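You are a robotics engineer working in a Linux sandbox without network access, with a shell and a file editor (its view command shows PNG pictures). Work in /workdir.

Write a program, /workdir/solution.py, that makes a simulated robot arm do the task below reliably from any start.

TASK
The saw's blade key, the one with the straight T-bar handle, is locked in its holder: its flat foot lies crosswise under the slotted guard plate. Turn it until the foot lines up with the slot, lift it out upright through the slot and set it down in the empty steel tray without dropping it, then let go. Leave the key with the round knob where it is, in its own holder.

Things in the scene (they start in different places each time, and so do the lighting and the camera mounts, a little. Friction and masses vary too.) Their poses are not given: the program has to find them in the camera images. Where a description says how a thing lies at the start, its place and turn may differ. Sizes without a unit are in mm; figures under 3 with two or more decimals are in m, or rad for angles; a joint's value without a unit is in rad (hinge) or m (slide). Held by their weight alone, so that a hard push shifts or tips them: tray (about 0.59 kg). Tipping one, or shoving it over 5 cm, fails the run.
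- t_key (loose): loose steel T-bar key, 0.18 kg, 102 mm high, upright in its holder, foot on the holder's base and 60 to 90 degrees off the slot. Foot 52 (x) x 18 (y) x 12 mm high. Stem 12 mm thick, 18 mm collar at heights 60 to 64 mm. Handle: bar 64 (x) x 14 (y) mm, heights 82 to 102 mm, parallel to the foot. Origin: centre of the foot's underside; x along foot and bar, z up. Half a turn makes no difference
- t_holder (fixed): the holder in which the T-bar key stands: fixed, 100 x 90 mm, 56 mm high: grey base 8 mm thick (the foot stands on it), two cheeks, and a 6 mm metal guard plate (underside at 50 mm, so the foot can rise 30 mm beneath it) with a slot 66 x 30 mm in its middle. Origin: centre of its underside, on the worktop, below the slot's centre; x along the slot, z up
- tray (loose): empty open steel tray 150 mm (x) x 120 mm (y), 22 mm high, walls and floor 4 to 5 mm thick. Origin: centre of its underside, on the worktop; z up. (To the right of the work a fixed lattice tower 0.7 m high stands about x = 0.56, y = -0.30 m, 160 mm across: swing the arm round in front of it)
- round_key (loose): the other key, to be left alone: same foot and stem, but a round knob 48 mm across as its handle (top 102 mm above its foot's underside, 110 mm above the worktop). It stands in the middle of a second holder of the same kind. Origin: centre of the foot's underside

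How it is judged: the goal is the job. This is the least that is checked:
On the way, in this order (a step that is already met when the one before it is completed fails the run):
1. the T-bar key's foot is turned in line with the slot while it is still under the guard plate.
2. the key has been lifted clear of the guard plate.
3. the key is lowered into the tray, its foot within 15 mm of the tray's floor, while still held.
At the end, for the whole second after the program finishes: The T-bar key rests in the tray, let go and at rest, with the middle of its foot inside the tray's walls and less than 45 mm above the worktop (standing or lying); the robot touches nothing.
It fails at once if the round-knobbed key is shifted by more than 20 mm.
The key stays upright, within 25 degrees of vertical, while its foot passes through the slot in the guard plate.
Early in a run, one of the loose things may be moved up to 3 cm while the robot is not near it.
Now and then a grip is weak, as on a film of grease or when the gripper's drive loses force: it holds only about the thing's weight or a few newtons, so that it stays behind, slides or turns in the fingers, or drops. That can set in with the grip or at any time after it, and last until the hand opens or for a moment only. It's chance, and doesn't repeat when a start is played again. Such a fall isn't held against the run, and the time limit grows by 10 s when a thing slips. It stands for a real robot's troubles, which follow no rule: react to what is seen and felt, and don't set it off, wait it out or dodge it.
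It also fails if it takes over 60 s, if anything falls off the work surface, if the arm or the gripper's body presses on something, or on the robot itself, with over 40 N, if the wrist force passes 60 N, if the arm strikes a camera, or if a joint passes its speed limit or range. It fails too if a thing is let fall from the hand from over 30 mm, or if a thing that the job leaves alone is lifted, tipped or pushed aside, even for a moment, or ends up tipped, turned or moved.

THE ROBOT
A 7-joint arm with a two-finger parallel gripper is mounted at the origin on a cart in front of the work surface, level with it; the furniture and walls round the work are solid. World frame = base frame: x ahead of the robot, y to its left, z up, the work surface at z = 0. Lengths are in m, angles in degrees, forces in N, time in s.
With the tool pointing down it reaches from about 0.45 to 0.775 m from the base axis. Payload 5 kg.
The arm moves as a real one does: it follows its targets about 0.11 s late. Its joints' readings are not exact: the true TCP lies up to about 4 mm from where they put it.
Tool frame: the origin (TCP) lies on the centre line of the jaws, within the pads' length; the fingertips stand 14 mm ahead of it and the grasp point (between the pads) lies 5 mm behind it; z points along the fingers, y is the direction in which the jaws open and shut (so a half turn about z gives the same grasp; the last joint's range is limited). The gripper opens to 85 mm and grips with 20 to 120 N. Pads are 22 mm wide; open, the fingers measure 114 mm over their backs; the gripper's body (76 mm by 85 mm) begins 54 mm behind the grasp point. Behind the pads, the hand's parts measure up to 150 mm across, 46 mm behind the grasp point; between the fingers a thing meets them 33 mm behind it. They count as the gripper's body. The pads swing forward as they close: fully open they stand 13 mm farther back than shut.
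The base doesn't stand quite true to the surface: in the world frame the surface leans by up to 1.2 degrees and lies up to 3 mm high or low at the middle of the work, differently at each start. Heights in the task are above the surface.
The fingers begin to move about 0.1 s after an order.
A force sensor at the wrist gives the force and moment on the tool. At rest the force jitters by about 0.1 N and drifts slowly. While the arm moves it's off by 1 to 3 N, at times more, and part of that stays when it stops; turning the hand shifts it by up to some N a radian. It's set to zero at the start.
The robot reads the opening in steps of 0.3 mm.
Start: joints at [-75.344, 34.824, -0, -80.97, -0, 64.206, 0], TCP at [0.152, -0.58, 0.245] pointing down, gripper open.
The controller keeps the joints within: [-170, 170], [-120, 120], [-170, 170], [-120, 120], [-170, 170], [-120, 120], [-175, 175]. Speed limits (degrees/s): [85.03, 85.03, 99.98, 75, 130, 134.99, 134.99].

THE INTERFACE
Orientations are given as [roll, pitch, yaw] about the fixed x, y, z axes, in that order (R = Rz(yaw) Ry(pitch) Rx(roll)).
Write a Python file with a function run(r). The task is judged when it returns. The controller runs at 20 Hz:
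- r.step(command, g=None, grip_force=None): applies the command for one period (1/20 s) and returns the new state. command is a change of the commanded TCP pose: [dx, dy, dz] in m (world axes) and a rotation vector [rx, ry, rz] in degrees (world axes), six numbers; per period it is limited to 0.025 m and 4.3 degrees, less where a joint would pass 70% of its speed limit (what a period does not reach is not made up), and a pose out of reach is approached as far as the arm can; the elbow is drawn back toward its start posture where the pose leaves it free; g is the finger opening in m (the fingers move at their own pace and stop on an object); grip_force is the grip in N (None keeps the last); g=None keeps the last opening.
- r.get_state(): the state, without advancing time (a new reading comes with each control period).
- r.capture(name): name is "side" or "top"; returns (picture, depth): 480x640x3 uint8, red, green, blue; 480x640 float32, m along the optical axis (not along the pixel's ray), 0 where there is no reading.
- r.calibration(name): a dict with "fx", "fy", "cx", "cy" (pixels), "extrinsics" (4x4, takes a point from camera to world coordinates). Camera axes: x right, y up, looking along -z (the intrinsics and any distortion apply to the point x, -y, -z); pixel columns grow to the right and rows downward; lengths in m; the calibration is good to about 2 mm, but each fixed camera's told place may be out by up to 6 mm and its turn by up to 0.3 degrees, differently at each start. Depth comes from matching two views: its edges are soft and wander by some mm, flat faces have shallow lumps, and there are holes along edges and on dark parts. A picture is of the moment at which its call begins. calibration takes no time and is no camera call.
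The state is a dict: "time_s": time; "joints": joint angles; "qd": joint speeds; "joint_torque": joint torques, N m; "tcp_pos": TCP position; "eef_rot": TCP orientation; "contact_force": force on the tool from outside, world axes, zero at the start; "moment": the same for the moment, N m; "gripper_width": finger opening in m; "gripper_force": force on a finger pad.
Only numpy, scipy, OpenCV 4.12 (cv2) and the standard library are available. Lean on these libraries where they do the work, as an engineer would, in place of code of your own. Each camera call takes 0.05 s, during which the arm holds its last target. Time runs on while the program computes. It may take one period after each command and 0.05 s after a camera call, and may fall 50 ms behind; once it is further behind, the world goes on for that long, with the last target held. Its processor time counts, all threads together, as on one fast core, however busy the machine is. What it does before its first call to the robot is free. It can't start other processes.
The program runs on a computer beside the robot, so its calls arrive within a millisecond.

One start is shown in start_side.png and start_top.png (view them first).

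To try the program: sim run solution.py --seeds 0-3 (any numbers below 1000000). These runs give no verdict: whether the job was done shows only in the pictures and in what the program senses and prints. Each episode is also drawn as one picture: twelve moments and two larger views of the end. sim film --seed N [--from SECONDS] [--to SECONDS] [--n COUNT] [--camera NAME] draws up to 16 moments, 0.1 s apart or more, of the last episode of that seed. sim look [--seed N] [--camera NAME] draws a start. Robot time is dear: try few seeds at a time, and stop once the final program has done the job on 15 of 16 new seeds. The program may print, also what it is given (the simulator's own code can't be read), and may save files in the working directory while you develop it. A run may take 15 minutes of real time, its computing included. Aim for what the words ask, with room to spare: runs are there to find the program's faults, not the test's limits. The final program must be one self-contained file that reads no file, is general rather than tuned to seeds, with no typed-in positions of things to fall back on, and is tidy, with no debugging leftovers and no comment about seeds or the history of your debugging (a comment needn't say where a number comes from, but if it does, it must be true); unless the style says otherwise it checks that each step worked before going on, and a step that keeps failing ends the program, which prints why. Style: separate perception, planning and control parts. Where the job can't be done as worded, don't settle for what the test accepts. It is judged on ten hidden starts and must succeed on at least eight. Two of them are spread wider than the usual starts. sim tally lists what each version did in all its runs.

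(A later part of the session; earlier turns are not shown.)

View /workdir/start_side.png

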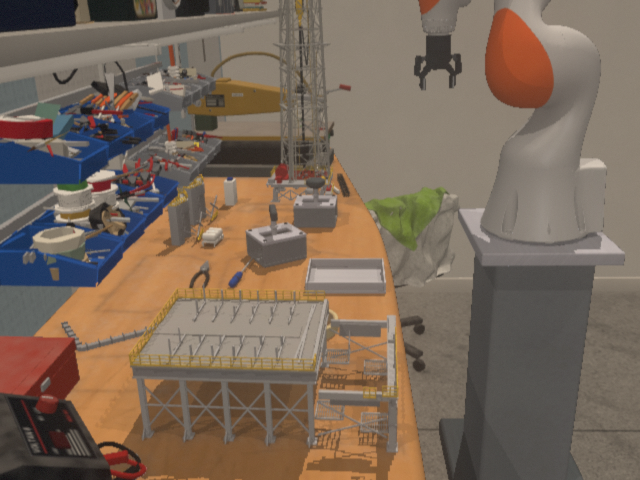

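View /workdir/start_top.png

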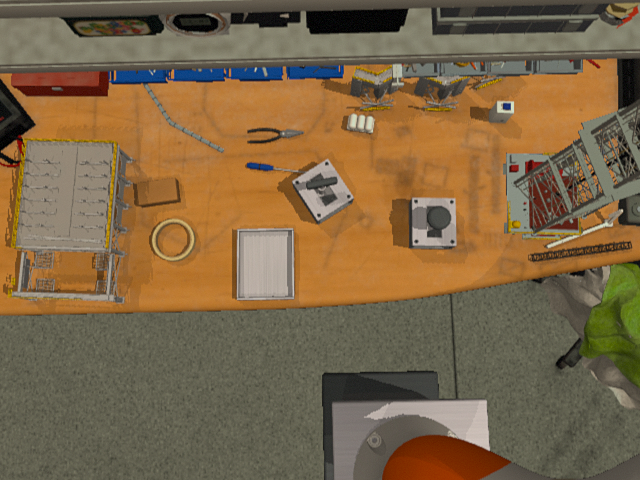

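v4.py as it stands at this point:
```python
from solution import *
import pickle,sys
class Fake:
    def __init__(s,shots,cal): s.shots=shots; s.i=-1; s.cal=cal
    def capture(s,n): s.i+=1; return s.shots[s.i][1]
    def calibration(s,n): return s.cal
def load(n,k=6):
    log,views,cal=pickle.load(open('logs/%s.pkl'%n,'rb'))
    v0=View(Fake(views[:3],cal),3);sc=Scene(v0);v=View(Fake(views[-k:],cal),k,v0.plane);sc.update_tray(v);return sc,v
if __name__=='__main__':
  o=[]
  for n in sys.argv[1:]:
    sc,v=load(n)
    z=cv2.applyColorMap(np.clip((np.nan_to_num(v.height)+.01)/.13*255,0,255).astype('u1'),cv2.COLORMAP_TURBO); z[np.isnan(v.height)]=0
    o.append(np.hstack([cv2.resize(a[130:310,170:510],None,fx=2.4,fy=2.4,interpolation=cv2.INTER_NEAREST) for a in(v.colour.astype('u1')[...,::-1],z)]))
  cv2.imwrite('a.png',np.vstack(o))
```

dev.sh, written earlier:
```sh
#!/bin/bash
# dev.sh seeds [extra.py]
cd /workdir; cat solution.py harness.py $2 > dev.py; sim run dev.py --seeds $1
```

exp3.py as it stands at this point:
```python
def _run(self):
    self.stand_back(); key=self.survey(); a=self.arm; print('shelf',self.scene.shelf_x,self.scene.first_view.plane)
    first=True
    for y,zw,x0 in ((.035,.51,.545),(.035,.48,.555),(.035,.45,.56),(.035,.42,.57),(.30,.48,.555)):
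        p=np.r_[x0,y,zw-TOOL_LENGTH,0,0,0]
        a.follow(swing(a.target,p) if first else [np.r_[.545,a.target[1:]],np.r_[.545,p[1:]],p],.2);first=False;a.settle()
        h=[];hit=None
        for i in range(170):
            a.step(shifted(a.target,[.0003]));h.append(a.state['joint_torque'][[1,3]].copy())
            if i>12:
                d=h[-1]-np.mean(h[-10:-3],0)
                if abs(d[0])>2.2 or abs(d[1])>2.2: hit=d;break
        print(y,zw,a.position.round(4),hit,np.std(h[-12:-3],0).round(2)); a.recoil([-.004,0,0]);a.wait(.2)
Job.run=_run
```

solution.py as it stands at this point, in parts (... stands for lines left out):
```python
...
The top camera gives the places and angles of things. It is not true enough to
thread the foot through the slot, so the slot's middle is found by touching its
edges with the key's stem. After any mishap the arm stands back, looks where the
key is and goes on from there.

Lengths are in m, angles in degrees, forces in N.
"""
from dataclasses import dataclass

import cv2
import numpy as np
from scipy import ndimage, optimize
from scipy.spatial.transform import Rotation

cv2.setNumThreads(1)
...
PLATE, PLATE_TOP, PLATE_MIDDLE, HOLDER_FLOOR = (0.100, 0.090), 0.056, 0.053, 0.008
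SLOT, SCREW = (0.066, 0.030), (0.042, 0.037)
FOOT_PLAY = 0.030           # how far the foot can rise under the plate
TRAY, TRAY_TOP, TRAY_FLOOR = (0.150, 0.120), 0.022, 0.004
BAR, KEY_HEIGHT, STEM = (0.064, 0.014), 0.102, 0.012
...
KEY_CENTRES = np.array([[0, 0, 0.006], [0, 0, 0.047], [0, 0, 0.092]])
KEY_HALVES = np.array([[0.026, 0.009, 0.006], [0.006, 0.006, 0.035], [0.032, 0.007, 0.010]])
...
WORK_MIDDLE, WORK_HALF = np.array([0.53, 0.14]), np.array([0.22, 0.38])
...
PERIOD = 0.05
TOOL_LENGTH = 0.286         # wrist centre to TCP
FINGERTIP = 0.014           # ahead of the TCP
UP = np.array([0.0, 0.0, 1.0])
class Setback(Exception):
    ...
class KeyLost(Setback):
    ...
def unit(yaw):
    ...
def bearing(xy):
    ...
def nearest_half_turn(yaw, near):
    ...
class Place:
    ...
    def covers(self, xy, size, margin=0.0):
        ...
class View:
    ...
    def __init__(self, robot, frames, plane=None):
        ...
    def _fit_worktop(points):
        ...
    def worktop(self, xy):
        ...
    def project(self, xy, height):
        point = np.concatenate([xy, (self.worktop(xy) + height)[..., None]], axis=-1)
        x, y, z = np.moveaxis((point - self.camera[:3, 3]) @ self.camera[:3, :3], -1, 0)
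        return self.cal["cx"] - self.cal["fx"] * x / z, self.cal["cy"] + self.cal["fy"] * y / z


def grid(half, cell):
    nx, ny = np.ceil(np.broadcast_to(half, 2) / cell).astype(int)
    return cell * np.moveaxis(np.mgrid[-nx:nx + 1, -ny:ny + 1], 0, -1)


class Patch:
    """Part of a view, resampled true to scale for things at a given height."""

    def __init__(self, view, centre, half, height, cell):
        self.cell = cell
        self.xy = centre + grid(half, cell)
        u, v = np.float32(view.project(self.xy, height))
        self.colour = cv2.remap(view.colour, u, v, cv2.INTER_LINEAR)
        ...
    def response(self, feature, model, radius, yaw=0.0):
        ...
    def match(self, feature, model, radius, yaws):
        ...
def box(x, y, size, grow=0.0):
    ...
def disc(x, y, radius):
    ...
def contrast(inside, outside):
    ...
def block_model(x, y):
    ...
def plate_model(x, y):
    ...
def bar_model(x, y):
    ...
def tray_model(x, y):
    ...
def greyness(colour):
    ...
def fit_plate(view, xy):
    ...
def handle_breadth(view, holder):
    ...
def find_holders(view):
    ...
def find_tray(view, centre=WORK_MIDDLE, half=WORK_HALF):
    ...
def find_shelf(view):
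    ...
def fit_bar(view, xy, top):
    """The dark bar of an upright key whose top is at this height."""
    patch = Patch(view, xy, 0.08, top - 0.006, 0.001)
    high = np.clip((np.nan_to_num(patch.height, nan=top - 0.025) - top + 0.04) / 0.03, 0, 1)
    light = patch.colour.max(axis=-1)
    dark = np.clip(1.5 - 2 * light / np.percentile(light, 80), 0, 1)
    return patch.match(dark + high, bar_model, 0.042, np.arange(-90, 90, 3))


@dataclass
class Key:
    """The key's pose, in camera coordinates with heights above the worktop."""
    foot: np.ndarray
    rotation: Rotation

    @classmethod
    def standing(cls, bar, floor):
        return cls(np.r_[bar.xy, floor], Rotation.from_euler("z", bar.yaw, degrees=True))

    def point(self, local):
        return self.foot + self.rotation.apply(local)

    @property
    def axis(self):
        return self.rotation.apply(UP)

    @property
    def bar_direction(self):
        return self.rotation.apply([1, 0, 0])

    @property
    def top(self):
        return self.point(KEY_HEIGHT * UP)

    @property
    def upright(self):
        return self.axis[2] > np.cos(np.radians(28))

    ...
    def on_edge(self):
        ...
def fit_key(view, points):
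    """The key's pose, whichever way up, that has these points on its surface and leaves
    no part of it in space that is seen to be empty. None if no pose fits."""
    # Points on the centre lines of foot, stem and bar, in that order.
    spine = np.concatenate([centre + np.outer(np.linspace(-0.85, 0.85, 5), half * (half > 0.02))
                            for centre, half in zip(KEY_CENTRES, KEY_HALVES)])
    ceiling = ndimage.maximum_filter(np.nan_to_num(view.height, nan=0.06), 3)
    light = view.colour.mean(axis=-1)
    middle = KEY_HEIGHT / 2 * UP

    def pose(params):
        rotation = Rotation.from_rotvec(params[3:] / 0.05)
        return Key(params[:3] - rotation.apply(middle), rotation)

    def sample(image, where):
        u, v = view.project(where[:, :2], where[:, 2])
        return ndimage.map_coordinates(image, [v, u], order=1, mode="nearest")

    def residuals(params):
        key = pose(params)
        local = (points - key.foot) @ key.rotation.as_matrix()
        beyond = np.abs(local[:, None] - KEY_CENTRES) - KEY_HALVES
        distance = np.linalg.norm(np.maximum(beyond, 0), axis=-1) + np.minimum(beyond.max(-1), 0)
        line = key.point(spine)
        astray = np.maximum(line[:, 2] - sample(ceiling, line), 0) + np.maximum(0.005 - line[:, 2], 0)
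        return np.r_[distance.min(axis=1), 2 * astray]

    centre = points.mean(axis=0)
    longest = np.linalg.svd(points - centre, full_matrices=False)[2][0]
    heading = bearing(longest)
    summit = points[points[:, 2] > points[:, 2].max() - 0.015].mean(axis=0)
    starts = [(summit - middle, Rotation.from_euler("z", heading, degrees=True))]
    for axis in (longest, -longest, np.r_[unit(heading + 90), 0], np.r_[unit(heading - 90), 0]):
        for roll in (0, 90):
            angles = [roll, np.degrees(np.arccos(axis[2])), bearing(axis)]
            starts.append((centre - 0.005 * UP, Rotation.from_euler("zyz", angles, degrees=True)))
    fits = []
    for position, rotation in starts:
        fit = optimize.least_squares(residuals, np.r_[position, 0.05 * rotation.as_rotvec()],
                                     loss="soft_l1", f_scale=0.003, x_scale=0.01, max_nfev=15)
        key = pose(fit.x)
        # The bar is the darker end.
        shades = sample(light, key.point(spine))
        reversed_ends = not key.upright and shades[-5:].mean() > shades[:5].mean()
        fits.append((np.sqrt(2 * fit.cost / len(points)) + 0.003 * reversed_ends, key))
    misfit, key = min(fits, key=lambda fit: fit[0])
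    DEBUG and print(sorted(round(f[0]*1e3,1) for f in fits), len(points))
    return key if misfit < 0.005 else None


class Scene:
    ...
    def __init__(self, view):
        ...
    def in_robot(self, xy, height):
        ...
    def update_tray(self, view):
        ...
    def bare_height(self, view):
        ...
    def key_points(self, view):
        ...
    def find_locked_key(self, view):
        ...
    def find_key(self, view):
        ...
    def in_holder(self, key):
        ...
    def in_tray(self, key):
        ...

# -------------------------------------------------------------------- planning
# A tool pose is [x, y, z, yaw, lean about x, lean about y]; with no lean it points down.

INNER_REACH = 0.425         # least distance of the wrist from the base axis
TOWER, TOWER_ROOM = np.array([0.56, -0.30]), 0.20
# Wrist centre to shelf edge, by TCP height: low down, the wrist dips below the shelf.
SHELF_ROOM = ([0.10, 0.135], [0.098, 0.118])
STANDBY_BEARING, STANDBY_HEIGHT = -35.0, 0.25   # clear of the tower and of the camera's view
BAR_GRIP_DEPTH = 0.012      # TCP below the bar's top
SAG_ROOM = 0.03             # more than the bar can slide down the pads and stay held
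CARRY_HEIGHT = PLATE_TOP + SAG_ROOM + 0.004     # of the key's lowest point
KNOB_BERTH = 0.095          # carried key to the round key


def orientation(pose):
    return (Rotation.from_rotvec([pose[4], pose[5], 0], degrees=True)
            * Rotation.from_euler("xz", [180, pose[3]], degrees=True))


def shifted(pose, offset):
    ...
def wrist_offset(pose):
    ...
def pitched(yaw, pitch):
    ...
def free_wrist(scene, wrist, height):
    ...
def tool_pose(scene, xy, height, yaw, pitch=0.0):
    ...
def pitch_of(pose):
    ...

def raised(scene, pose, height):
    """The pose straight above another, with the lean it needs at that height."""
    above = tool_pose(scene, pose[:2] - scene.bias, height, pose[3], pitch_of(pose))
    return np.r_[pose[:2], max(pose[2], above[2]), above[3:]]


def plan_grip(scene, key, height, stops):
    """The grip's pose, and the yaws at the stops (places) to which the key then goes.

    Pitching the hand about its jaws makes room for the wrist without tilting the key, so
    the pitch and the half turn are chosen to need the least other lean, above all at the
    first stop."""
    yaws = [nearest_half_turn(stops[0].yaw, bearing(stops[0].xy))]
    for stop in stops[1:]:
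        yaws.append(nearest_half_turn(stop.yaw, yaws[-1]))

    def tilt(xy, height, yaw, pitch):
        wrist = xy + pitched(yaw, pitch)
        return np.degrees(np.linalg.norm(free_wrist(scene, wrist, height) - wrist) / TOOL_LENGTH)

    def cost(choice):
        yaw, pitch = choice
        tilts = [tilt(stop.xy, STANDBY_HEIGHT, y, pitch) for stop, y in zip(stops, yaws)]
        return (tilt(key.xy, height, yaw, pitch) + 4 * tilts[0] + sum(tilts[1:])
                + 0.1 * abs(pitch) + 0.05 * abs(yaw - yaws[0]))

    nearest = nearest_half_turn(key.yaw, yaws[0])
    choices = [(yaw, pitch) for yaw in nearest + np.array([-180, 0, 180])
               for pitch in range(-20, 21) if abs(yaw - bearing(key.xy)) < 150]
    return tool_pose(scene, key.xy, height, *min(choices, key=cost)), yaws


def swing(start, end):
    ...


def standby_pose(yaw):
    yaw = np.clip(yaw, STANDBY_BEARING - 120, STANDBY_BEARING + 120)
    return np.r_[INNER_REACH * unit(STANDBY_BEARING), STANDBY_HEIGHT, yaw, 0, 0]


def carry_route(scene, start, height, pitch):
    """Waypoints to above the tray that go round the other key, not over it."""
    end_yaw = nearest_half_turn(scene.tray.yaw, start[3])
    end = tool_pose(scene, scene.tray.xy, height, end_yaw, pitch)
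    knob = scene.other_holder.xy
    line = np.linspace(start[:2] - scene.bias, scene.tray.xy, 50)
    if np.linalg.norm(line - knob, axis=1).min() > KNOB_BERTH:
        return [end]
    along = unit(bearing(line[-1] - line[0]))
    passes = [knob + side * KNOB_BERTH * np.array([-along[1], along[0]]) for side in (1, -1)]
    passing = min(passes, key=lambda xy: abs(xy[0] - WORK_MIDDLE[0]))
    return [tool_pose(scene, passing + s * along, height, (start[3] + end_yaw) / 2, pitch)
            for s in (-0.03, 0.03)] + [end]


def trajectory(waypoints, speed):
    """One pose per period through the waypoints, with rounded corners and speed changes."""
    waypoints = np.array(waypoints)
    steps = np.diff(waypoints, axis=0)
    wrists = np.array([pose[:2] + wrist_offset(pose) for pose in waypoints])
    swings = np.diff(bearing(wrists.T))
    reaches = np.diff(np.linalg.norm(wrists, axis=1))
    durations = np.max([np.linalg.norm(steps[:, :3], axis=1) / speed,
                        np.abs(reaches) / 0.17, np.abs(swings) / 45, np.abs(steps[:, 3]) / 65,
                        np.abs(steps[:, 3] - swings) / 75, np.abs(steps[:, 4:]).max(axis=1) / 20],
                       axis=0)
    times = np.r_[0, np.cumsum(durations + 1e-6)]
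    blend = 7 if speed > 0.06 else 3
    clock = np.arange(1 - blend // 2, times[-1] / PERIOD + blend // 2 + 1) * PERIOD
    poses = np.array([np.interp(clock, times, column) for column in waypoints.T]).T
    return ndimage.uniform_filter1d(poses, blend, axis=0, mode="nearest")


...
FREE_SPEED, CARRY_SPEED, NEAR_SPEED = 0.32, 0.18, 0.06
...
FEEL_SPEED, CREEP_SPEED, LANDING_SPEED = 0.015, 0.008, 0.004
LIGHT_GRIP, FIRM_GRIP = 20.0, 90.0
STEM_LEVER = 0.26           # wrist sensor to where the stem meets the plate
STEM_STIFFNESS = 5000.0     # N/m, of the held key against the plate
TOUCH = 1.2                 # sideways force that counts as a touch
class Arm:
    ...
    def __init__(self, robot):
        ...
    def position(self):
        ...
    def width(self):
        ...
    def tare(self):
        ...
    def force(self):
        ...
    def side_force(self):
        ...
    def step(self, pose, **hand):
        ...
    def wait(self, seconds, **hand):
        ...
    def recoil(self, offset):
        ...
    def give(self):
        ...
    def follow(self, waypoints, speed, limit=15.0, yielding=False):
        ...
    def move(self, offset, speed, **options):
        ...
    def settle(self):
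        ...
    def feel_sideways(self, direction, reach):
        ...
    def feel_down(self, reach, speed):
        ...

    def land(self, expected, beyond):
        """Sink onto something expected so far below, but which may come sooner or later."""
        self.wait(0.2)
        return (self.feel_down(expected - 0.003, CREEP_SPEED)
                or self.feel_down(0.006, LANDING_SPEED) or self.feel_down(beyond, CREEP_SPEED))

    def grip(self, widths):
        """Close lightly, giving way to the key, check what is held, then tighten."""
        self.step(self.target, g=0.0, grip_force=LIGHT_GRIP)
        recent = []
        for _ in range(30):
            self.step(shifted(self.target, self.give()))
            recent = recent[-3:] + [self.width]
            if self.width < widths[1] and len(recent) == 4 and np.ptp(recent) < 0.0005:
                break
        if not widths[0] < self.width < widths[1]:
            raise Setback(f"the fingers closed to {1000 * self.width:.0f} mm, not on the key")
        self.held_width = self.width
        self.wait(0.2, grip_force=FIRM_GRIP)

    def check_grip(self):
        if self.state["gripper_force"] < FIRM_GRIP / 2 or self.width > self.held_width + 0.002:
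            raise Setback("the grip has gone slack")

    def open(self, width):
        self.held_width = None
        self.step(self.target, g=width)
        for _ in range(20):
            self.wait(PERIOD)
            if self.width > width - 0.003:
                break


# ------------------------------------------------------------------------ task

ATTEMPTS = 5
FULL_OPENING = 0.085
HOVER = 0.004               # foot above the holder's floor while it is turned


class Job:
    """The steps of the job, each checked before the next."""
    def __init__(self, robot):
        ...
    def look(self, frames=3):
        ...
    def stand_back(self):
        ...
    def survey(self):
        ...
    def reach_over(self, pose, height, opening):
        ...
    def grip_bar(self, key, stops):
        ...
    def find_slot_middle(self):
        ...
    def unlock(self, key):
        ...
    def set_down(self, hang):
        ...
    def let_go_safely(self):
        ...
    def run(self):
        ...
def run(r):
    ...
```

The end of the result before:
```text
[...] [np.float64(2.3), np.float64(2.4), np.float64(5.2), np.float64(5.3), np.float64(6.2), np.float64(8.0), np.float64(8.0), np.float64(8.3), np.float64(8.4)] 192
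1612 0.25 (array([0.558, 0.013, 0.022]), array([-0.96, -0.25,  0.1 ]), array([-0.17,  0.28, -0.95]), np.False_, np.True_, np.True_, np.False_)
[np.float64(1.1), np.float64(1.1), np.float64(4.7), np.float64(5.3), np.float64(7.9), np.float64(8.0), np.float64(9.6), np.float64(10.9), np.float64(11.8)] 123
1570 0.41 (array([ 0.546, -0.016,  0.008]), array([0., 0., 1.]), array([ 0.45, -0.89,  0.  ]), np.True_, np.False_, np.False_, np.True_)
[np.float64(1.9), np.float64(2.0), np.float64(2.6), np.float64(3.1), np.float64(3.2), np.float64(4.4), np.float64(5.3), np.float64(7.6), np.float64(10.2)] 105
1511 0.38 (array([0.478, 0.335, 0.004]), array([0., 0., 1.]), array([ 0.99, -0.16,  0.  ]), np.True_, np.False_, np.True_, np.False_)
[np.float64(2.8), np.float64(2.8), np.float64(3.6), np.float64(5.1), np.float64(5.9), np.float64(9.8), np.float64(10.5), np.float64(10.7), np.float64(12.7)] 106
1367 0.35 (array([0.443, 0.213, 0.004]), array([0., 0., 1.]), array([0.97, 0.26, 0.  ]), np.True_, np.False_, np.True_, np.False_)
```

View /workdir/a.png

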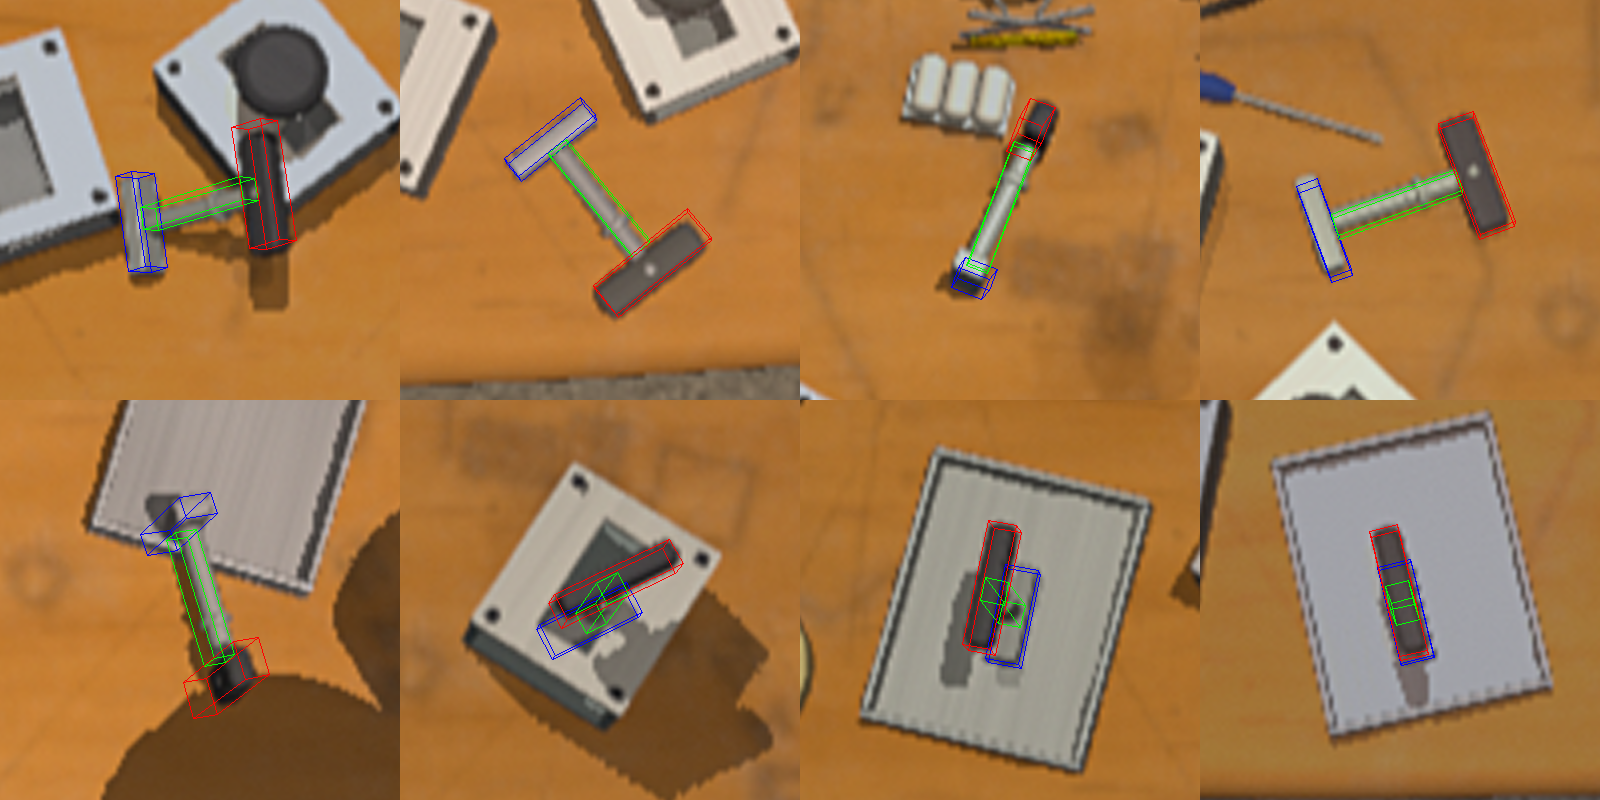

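```bash
cd /workdir; python3 - <<'E'
s=open('solution.py').read()
def rep(a,b):
    global s
    assert s.count(a)==1,a
    s=s.replace(a,b)
def between(a,b,new):
    global s
    i=s.index(a);j=s.index(b,i) if b else len(s);s=s[:i]+new+s[j:]
rep("DEBUG=0\n","")
rep("    DEBUG and print(sorted(round(f[0]*1e3,1) for f in fits), len(points))\n","")
rep('''        return self.cal["cx"] - self.cal["fx"] * x / z, self.cal["cy"] + self.cal["fy"] * y / z
''','''        return self.cal["cx"] - self.cal["fx"] * x / z, self.cal["cy"] + self.cal["fy"] * y / z

    def sample(self, image, points):
        """The image's values at the pixels in which these points (x, y, height) appear."""
        u, v = self.project(points[:, :2], points[:, 2])
        return ndimage.map_coordinates(image, [v, u], order=1, mode="nearest")

    @cached_property
    def relief(self):
        """The heights, grown by a pixel; where there is no reading, as high as a holder."""
        return ndimage.maximum_filter(np.nan_to_num(self.height, nan=PLATE_TOP), 3)

    def overlap(self, points):
        """How far each point lies under the surface seen there; zero if it is in the open."""
        return np.maximum(self.sample(self.relief, points) - points[:, 2], 0)
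''')
rep("from dataclasses import dataclass\n","from dataclasses import dataclass\nfrom functools import cached_property\nfrom itertools import product\n")
rep("    ceiling = ndimage.maximum_filter(np.nan_to_num(view.height, nan=0.06), 3)\n","")
between("    def sample(image, where):","    def residuals","")
rep('''        astray = np.maximum(line[:, 2] - sample(ceiling, line), 0) + np.maximum(0.005 - line[:, 2], 0)
''','''        astray = line[:, 2] - np.clip(line[:, 2], 0.005, view.sample(view.relief, line))
''')
between("        # The bar is the darker end.","    misfit, key = min",'''        misfit = np.sqrt(2 * fit.cost / len(points))
        if not key.upright:
            # The bar is the darker end, and a key of which little shows is likely upright.
            shades = view.sample(light, key.point(spine))
            misfit += 0.004 if shades[-5:].mean() > shades[:5].mean() else 0.001
        fits.append((misfit, key))
''')
rep("misfit < 0.005","misfit < 0.006")
rep('''    @property
    def upright(self):''','''    @property
    def corners(self):
        signs = np.array(list(product((-1, 1), repeat=3)))
        return self.point((KEY_CENTRES[:, None] + signs * KEY_HALVES[:, None]).reshape(-1, 3))

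    @property
    def upright(self):''')
rep('''SHELF_ROOM = ([0.10, 0.135], [0.098, 0.118])''','''SHELF_ROOM = ([0.05, 0.10, 0.135], [0.06, 0.098, 0.118])''')
rep('''CARRY_HEIGHT = PLATE_TOP + SAG_ROOM + 0.004     # of the key's lowest point
KNOB_BERTH = 0.095          # carried key to the round key
''','''CARRY_HEIGHT = PLATE_TOP + SAG_ROOM + 0.004 + KEY_HEIGHT - BAR_GRIP_DEPTH     # of the TCP
KNOB_BERTH = 0.095          # carried key to the round key
FULL_OPENING, NARROW_OPENING = 0.085, 0.045


@dataclass
class Hold:
    """How the key sits in the hand when it is level for setting down."""
    pitch: float            # of the hand about the axis of its jaws
    hang: float = KEY_HEIGHT - BAR_GRIP_DEPTH   # the key's lowest point below the TCP
    lead: float = 0.0       # the key's middle ahead of the TCP, along the tool's yaw
''')
between("def plan_grip(","    Pitching the hand",'''def column(scene, pose, height):
    """Waypoints straight up from a pose, drawing the wrist in from the shelf as they rise."""
    return [raised(scene, pose, h) for h in (*SHELF_ROOM[0], height) if pose[2] < h <= height]


def plan_bar_grip(scene, key, stops):
    """The grip on an upright key, and its yaw at the first of the places it then goes to.

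''')
rep('''    yaws = [nearest_half_turn(stops[0].yaw''','''    bar, height = key.top[:2], key.top[2] - BAR_GRIP_DEPTH
    yaws = [nearest_half_turn(stops[0].yaw''')
rep("tilt(stop.xy, STANDBY_HEIGHT, y, pitch)","tilt(stop.xy, CARRY_HEIGHT, y, pitch)")
rep("(tilt(key.xy, height, yaw, pitch)","(tilt(bar, height, yaw, pitch)")
between("    nearest = nearest_half_turn(key.yaw","def swing",'''    nearest = nearest_half_turn(bearing(key.bar_direction), yaws[0])
    choices = [(yaw, pitch) for yaw in nearest + np.array([-180, 0, 180])
               for pitch in range(-20, 21) if abs(yaw - bearing(bar)) < 150]
    return tool_pose(scene, bar, height, *min(choices, key=cost)), yaws[0]


def hand_outline(opening):
    """Points on the underside of the fingertips and of the knuckles, in the tool frame."""
    def mirrored(xs, ys, z):
        return np.array([(x, side * y, z) for x in xs for y in ys for side in (-1, 1)])
    return (mirrored((-0.011, 0, 0.011), opening / 2 + np.array([0, 0.007, 0.015]), FINGERTIP),
            mirrored((-0.025, 0, 0.025), (0.03, 0.05, 0.07), -0.045))


def plan_stem_grip(scene, view, key):
    """The grip on a fallen key's stem that has most room: its pose, its opening, how high
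    things may stand under the fingertips, and the hold that results."""
    heading, slope = bearing(key.axis), np.degrees(np.arcsin(key.axis[2]))
    yaw = nearest_half_turn(heading, bearing(key.foot))
    barward = np.sign(unit(yaw) @ unit(heading))
    pitch = -barward * np.clip(slope / 2, -20, 20)

    options = []
    for along, opening in product((0.038, 0.030, 0.046), (NARROW_OPENING, 0.032)):
        # Thin things read a little low in the depth picture.
        tcp = key.point(along * UP) + 0.004 * UP
        pose = tool_pose(scene, tcp[:2], tcp[2], yaw, pitch)
        tips, knuckles = (view.overlap(tcp + orientation(pose).apply(part)).max()
                          for part in hand_outline(opening))
        cost = max(tips, 0.008) + 2 * knuckles + 0.001 * len(options)
        options.append((cost, tcp, pose, opening, tips, knuckles))
    _, tcp, pose, opening, tips, knuckles = min(options, key=lambda option: option[0])
    if knuckles > 0.005:
        raise Setback("there is no room for the hand where the key lies")

    # It is set down with the foot a little lower than the bar, so that the foot lands first.
    level_pitch = np.clip(pitch_of(pose) + barward * (slope - 6), -25, 25)
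    level = Rotation.from_euler("xy", [180, level_pitch], degrees=True) * orientation(pose).inv()
    corners = level.apply(key.corners - tcp)
    hold = Hold(level_pitch, -corners[:, 2].min(), (corners[:, 0].min() + corners[:, 0].max()) / 2)
    return pose, opening, tips, hold


def plan_topple(scene, view, key):
    """For a key lying on its edge: a pose astride the bar's upper end, and a sideways push."""
    end = max(key.point([[side * 0.028, 0, 0.092] for side in (-1, 1)]), key=lambda p: p[2])
    yaw = nearest_half_turn(bearing(key.axis), bearing(end))

    def cost(side):
        bed = key.point(np.outer([0.01, 0.05, 0.09], UP))[:, :2] + 0.045 * side
        return view.overlap(np.c_[bed, np.zeros(3)]).max() + 0.2 * abs(bed[1, 0] - WORK_MIDDLE[0])

    side = min((unit(yaw + 90), unit(yaw - 90)), key=cost)
    return tool_pose(scene, end[:2], end[2], yaw), (NARROW_OPENING / 2 + 0.018) * side


''')
between("def carry_route","def trajectory",'''def carry_route(scene, start, hold):
    """Waypoints to just above the tray's floor that go round the other key, not over it."""
    yaw = nearest_half_turn(scene.tray.yaw, np.clip(start[3], -60, 60))
    goal = scene.tray.xy - hold.lead * unit(yaw)
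    end = tool_pose(scene, goal, TRAY_FLOOR + SAG_ROOM + hold.hang, yaw, hold.pitch)
    rise, descent = column(scene, start, CARRY_HEIGHT), column(scene, end, CARRY_HEIGHT)[::-1]
    knob = scene.other_holder.xy
    line = np.linspace(start[:2] - scene.bias, goal, 50)
    detour = []
    if np.linalg.norm(line - knob, axis=1).min() < KNOB_BERTH:
        course = bearing(goal - line[0])
        passing = min((knob + KNOB_BERTH * unit(course + side) for side in (90, -90)),
                      key=lambda xy: abs(xy[0] - WORK_MIDDLE[0]))
        detour = [tool_pose(scene, passing + s * unit(course), CARRY_HEIGHT,
                            (start[3] + yaw) / 2, hold.pitch) for s in (-0.03, 0.03)]
    return rise, [*detour, *descent, end]


''')
rep("> 3.0:\n","> 2.5:\n")
between("    def grip(self, widths)","    def open(self",'''    def grip(self, least, most):
        """Close lightly, giving way to the key, check what is held, then tighten."""
        self.step(self.target, g=0.0, grip_force=LIGHT_GRIP)
        recent = []
        for _ in range(50):
            self.step(shifted(self.target, self.give()))
            recent = recent[-3:] + [self.width]
            if self.width < most and len(recent) == 4 and np.ptp(recent) < 0.0005:
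                break
        if not least < self.width < most:
            raise Setback(f"the fingers closed to {1000 * self.width:.0f} mm, not on the key")
        self.held_width = self.width
        self.wait(0.4, grip_force=FIRM_GRIP)

    def grip_is_firm(self):
        return self.state["gripper_force"] > FIRM_GRIP / 2 and self.width < self.held_width + 0.002

''')
between("ATTEMPTS = 5",None,'''ROUNDS = 6
HOVER = 0.004               # foot above the holder's floor while it is turned


class Job:
    """The steps of the job, each checked before the next."""

    def __init__(self, robot):
        self.robot = robot
        self.arm = Arm(robot)
        self.scene = None
        self.rest_z = 0.0       # TCP height at which the held key would be down again

    def look(self, frames):
        return View(self.robot, frames, self.scene and self.scene.first_view.plane)

    def stand_back(self):
        arm = self.arm
        route = [arm.target]
        if self.scene is not None:
            route += column(self.scene, arm.target, 0.21)
        arm.follow(route + swing(route[-1], standby_pose(arm.target[3])), FREE_SPEED, limit=30.0)
        arm.settle()

    def survey(self):
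        """A fresh view and the key in it."""
        if self.scene is None:
            view = self.look(3)
            self.scene = Scene(view)
            key = self.scene.find_locked_key(view)
        else:
            view = self.look(6)
            self.scene.update_tray(view)
            key = self.scene.find_key(view)
        if key is None:
            raise Setback("the key was not seen")
        return view, key

    def reach_over(self, pose, clearance, opening):
        """Bring the opened hand to rest this far above a pose."""
        arm, scene = self.arm, self.scene
        arm.step(arm.target, g=opening)
        end = raised(scene, pose, pose[2] + clearance)
        descent = [*column(scene, end, max(end[2] + 0.04, CARRY_HEIGHT))[::-1], end]
        arm.follow(swing(arm.target, descent[0]) + descent[1:], FREE_SPEED)
        arm.settle()
        arm.tare()

    def take_hold(self, least, most):
        arm = self.arm
        self.rest_z = arm.target[2]
        for _ in range(3):
            arm.grip(least, most)
            if arm.grip_is_firm():
                return
            self.say("the grip is slack; gripping again")
            arm.open(0.032)
        raise Setback("no firm grip could be had")

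    def check_grip(self):
        if not self.arm.grip_is_firm():
            raise Setback("the grip has gone slack")

    def grip_bar(self, key, stops):
        """Grip an upright key; the hold, and the key's yaw for the first of the stops."""
        arm = self.arm
        pose, yaw = plan_bar_grip(self.scene, key, stops)
        self.reach_over(pose, BAR_GRIP_DEPTH + 0.025, FULL_OPENING)
        arm.follow([pose], NEAR_SPEED, limit=6.0)
        arm.wait(0.15)
        self.take_hold(BAR[1] - 0.003, BAR[1] + 0.003)
        return Hold(pitch_of(pose)), yaw

    def grip_stem(self, view, key):
        """Grip a fallen key; the hold."""
        arm = self.arm
        pose, opening, obstacle, hold = plan_stem_grip(self.scene, view, key)
        clearance = obstacle + 0.008
        self.reach_over(pose, clearance, opening)
        if arm.feel_down(clearance + 0.002, CREEP_SPEED):
            arm.move(0.004 * UP, NEAR_SPEED, limit=40.0)    # the pads swing down as they close
        arm.wait(0.15)
        self.take_hold(STEM - 0.003, STEM + 0.009)
        return hold

    def topple(self, view, key):
        """Lay a key flat that lies on its edge; held that way, its foot would stay high."""
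        arm = self.arm
        pose, push = plan_topple(self.scene, view, key)
        self.reach_over(pose, 0.03, NARROW_OPENING)
        arm.follow([pose], 2 * FEEL_SPEED, limit=6.0)
        arm.move(push, 2 * FEEL_SPEED, limit=8.0)

    def find_slot_middle(self):
        """Touch both sides and one end of the slot with the stem; move to its middle."""
        arm = self.arm
        along, across = unit(arm.target[3]), unit(arm.target[3] + 90)
        length, breadth = np.subtract(SLOT, STEM)
        left = arm.feel_sideways(across, breadth + 0.006)
        arm.move(-0.01 * across, NEAR_SPEED)
        right = arm.feel_sideways(-across, breadth)
        if abs((left - right) @ across - breadth) > 0.003:
            raise Setback("the slot did not feel as wide as it is")
        arm.follow([np.r_[(left + right) / 2, arm.target[2:]]], NEAR_SPEED)
        self.check_grip()
        if along @ (WORK_MIDDLE - arm.position[:2]) < 0:
            along = -along
        end = arm.feel_sideways(along, length / 2 + 0.02)
        arm.follow([np.r_[end - along * length / 2, arm.target[2:]]], NEAR_SPEED)
        arm.wait(0.15)

    def unlock(self, key):
        """Turn the key in line with the slot and lift its foot through; the hold."""
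        arm, scene = self.arm, self.scene
        hold, slot_yaw = self.grip_bar(key, [scene.holder, scene.tray])
        start_xy, start_yaw = arm.target[:2] - scene.bias, arm.target[3]
        arm.move(HOVER * UP, NEAR_SPEED, yielding=True)
        turn = [tool_pose(scene, start_xy + s * (scene.holder.xy - start_xy),
                          HOLDER_FLOOR + HOVER + hold.hang,
                          start_yaw + s * (slot_yaw - start_yaw), hold.pitch)
                for s in np.linspace(0.2, 1, 5)]
        arm.follow(turn, NEAR_SPEED, yielding=True)
        arm.wait(0.15)
        self.check_grip()

        self.find_slot_middle()
        self.check_grip()
        # What the touches changed is the camera's error, less the part of it that
        # the grip carried along the bar.
        carried = np.outer(unit(slot_yaw), unit(start_yaw))
        change = (arm.target - turn[-1])[:2]
        scene.bias += np.linalg.lstsq(np.eye(2) - carried, change, rcond=0.3)[0]
        scene.update_tray(self.look(1))

        # Slowly where the foot would strike the plate if it were not in line.
        arm.move((FOOT_PLAY - HOVER - 0.003) * UP, NEAR_SPEED, limit=8.0)
        arm.wait(0.1)
        arm.move(0.009 * UP, CREEP_SPEED, limit=6.0)
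        self.check_grip()
        arm.move(0.014 * UP, NEAR_SPEED, limit=8.0, yielding=True)
        return hold

    def set_down(self, hold):
        """Carry the key to the tray and let go once it bears on the floor."""
        arm = self.arm
        rise, onward = carry_route(self.scene, arm.target, hold)
        arm.follow(rise, CARRY_SPEED)
        self.rest_z = onward[-1][2] - SAG_ROOM - TRAY_FLOOR
        arm.follow(onward, CARRY_SPEED)
        if not arm.land(SAG_ROOM, 0.008):
            raise Setback("the tray's floor was not felt")
        arm.wait(0.15)
        arm.open(NARROW_OPENING)

    def let_go_safely(self):
        """After a setback, put down whatever is still held before opening the hand."""
        arm = self.arm
        if arm.held_width is not None:
            with suppress(KeyLost):
                arm.land(arm.target[2] - self.rest_z - 0.002, 0.0)
        arm.open(max(arm.width, NARROW_OPENING))

    def advance(self, view, key):
        """Do what the key's present lie calls for; whether it has been set down in the tray."""
        if key.on_edge:
            self.topple(view, key)
            return False
        if self.scene.in_holder(key):
            hold = self.unlock(key)
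        elif key.upright:
            hold, _ = self.grip_bar(key, [self.scene.tray])
        else:
            hold = self.grip_stem(view, key)
        self.set_down(hold)
        return True

    def say(self, text):
        print(f"{self.arm.state['time_s']:.1f} s: {text}")

    def run(self):
        placed = False
        for rounds_left in range(ROUNDS, -1, -1):
            try:
                self.stand_back()
                view, key = self.survey()
                if placed and self.scene.in_tray(key):
                    self.say("done: the key rests in the tray")
                    return
                if rounds_left:
                    placed = False
                    placed = self.advance(view, key)
            except Setback as setback:
                self.say(setback)
                self.let_go_safely()
        self.say("giving up: for the reasons above, the key could not be set down in the tray")


def run(r):
    Job(r).run()
''')
rep("from dataclasses import dataclass\n","from contextlib import suppress\nfrom dataclasses import dataclass\n")
open('solution.py','w').write(s)
E
cat > t4.py <<'E'
from v4 import *
np.set_printoptions(precision=3,suppress=True,linewidth=200)
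for n in sys.argv[1:]:
    sc,v=load(n,3 if n=='1367' else 6);k=sc.find_key(v)
    print(n,k.foot,k.axis,k.upright,k.on_edge)
    try: print('   ',plan_topple(sc,v,k) if k.on_edge else plan_bar_grip(sc,k,[sc.tray]) if k.upright else plan_stem_grip(sc,v,k))
    except Setback as e: print(e)
E
python3 t4.py 1571 1568 1569 1604 1612 1570 1511 1367
sed -e 's/self.stand_back(); key=self.survey()/self.stand_back(); self.survey()/' -e 's/in ((.035,.51.*/in ((.035,.385,.59),(.035,.336,.61)):/' exp3.py > exp4.py; ./dev.sh 8 exp4.py
```

```text
1571 [0.493 0.224 0.003] [ 0.13  -0.744  0.655] False False
    (array([  0.497,   0.201,   0.026,  99.92 , -19.701,  -3.445]), 0.045, np.float64(0.001313641166750857), Hold(pitch=np.float64(-14.929243318559049), hang=np.float64(0.016191128270780487), lead=np.float64(-0.018500290272103894)))
1568 [0.477 0.266 0.005] [-0.788 -0.615  0.025] False False
    (array([ 0.447,  0.243,  0.012, 37.993, -0.446,  0.571]), 0.045, np.float64(0.009317278360182642), Hold(pitch=np.float64(5.274907247140284), hang=np.float64(0.017663483884358042), lead=np.float64(-0.013150786497572724)))
1569 [0.631 0.078 0.021] [ 0.927 -0.332  0.173] False True
    (array([  0.711,   0.048,   0.068, -19.674,   0.   , -22.48 ]), array([-0.014, -0.038]))
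1604 [0.58  0.213 0.004] [ 0.326 -0.945  0.013] False False
    (array([  0.592,   0.177,   0.009, 109.044,  -0.355,  -0.123]), 0.045, np.float64(0.008551836697521253), Hold(pitch=np.float64(5.62399690172675), hang=np.float64(0.017369245837049466), lead=np.float64(-0.013195775426144574)))
1612 [0.558 0.013 0.022] [-0.963 -0.25   0.096] False True
    (array([ 0.474, -0.018,  0.059, 14.542,  0.   ,  0.   ]), array([ 0.01 , -0.039]))
1570 [ 0.546 -0.016  0.008] [0. 0. 1.] True False
    (array([  0.546,  -0.016,   0.098, -63.   ,   0.   ,   0.   ]), np.float64(0.0))
1511 [0.478 0.335 0.004] [0. 0. 1.] True False
    (array([ 0.478,  0.335,  0.095, -9.   , -0.   ,  0.   ]), np.float64(-12.0))
1367 [0.444 0.213 0.004] [0. 0. 1.] True False
    (array([ 0.444,  0.213,  0.097, 15.   , -0.   ,  0.   ]), np.float64(15.0))
seed 8: ran (22.7 s, 0.6 s of it while the program computed)
  peaks (forces smoothed over 0.04 s; joint_speed as a share of its limit): {'wrist_N': 2.08, 'joint_speed': 0.42}
  printed:
    shelf 0.6803553538722644 [-0.00837256 -0.00031481  0.00941441]
    0.035 0.385 [0.61   0.0351 0.0988] [-2.12686251  2.86587276] [0.12 0.11]
    0.035 0.336 [0.6604 0.035  0.05  ] None [0.09 0.03]
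    /workdir/logs/1757.pkl stand_back@0.1 follow@3.3 settle@6.2 @6.9 recoil@10.3 wait@10.4 follow@10.6 settle@11.9 @12.6 recoil@21.1 wait@21.1
    holder [0.459 0.001] bias [0. 0.] shelf 0.68 tray [0.533 0.203] moved [0. 0.]
seed 8 drawn, picture: /workdir/pics/film_41_8.png
1 run
```

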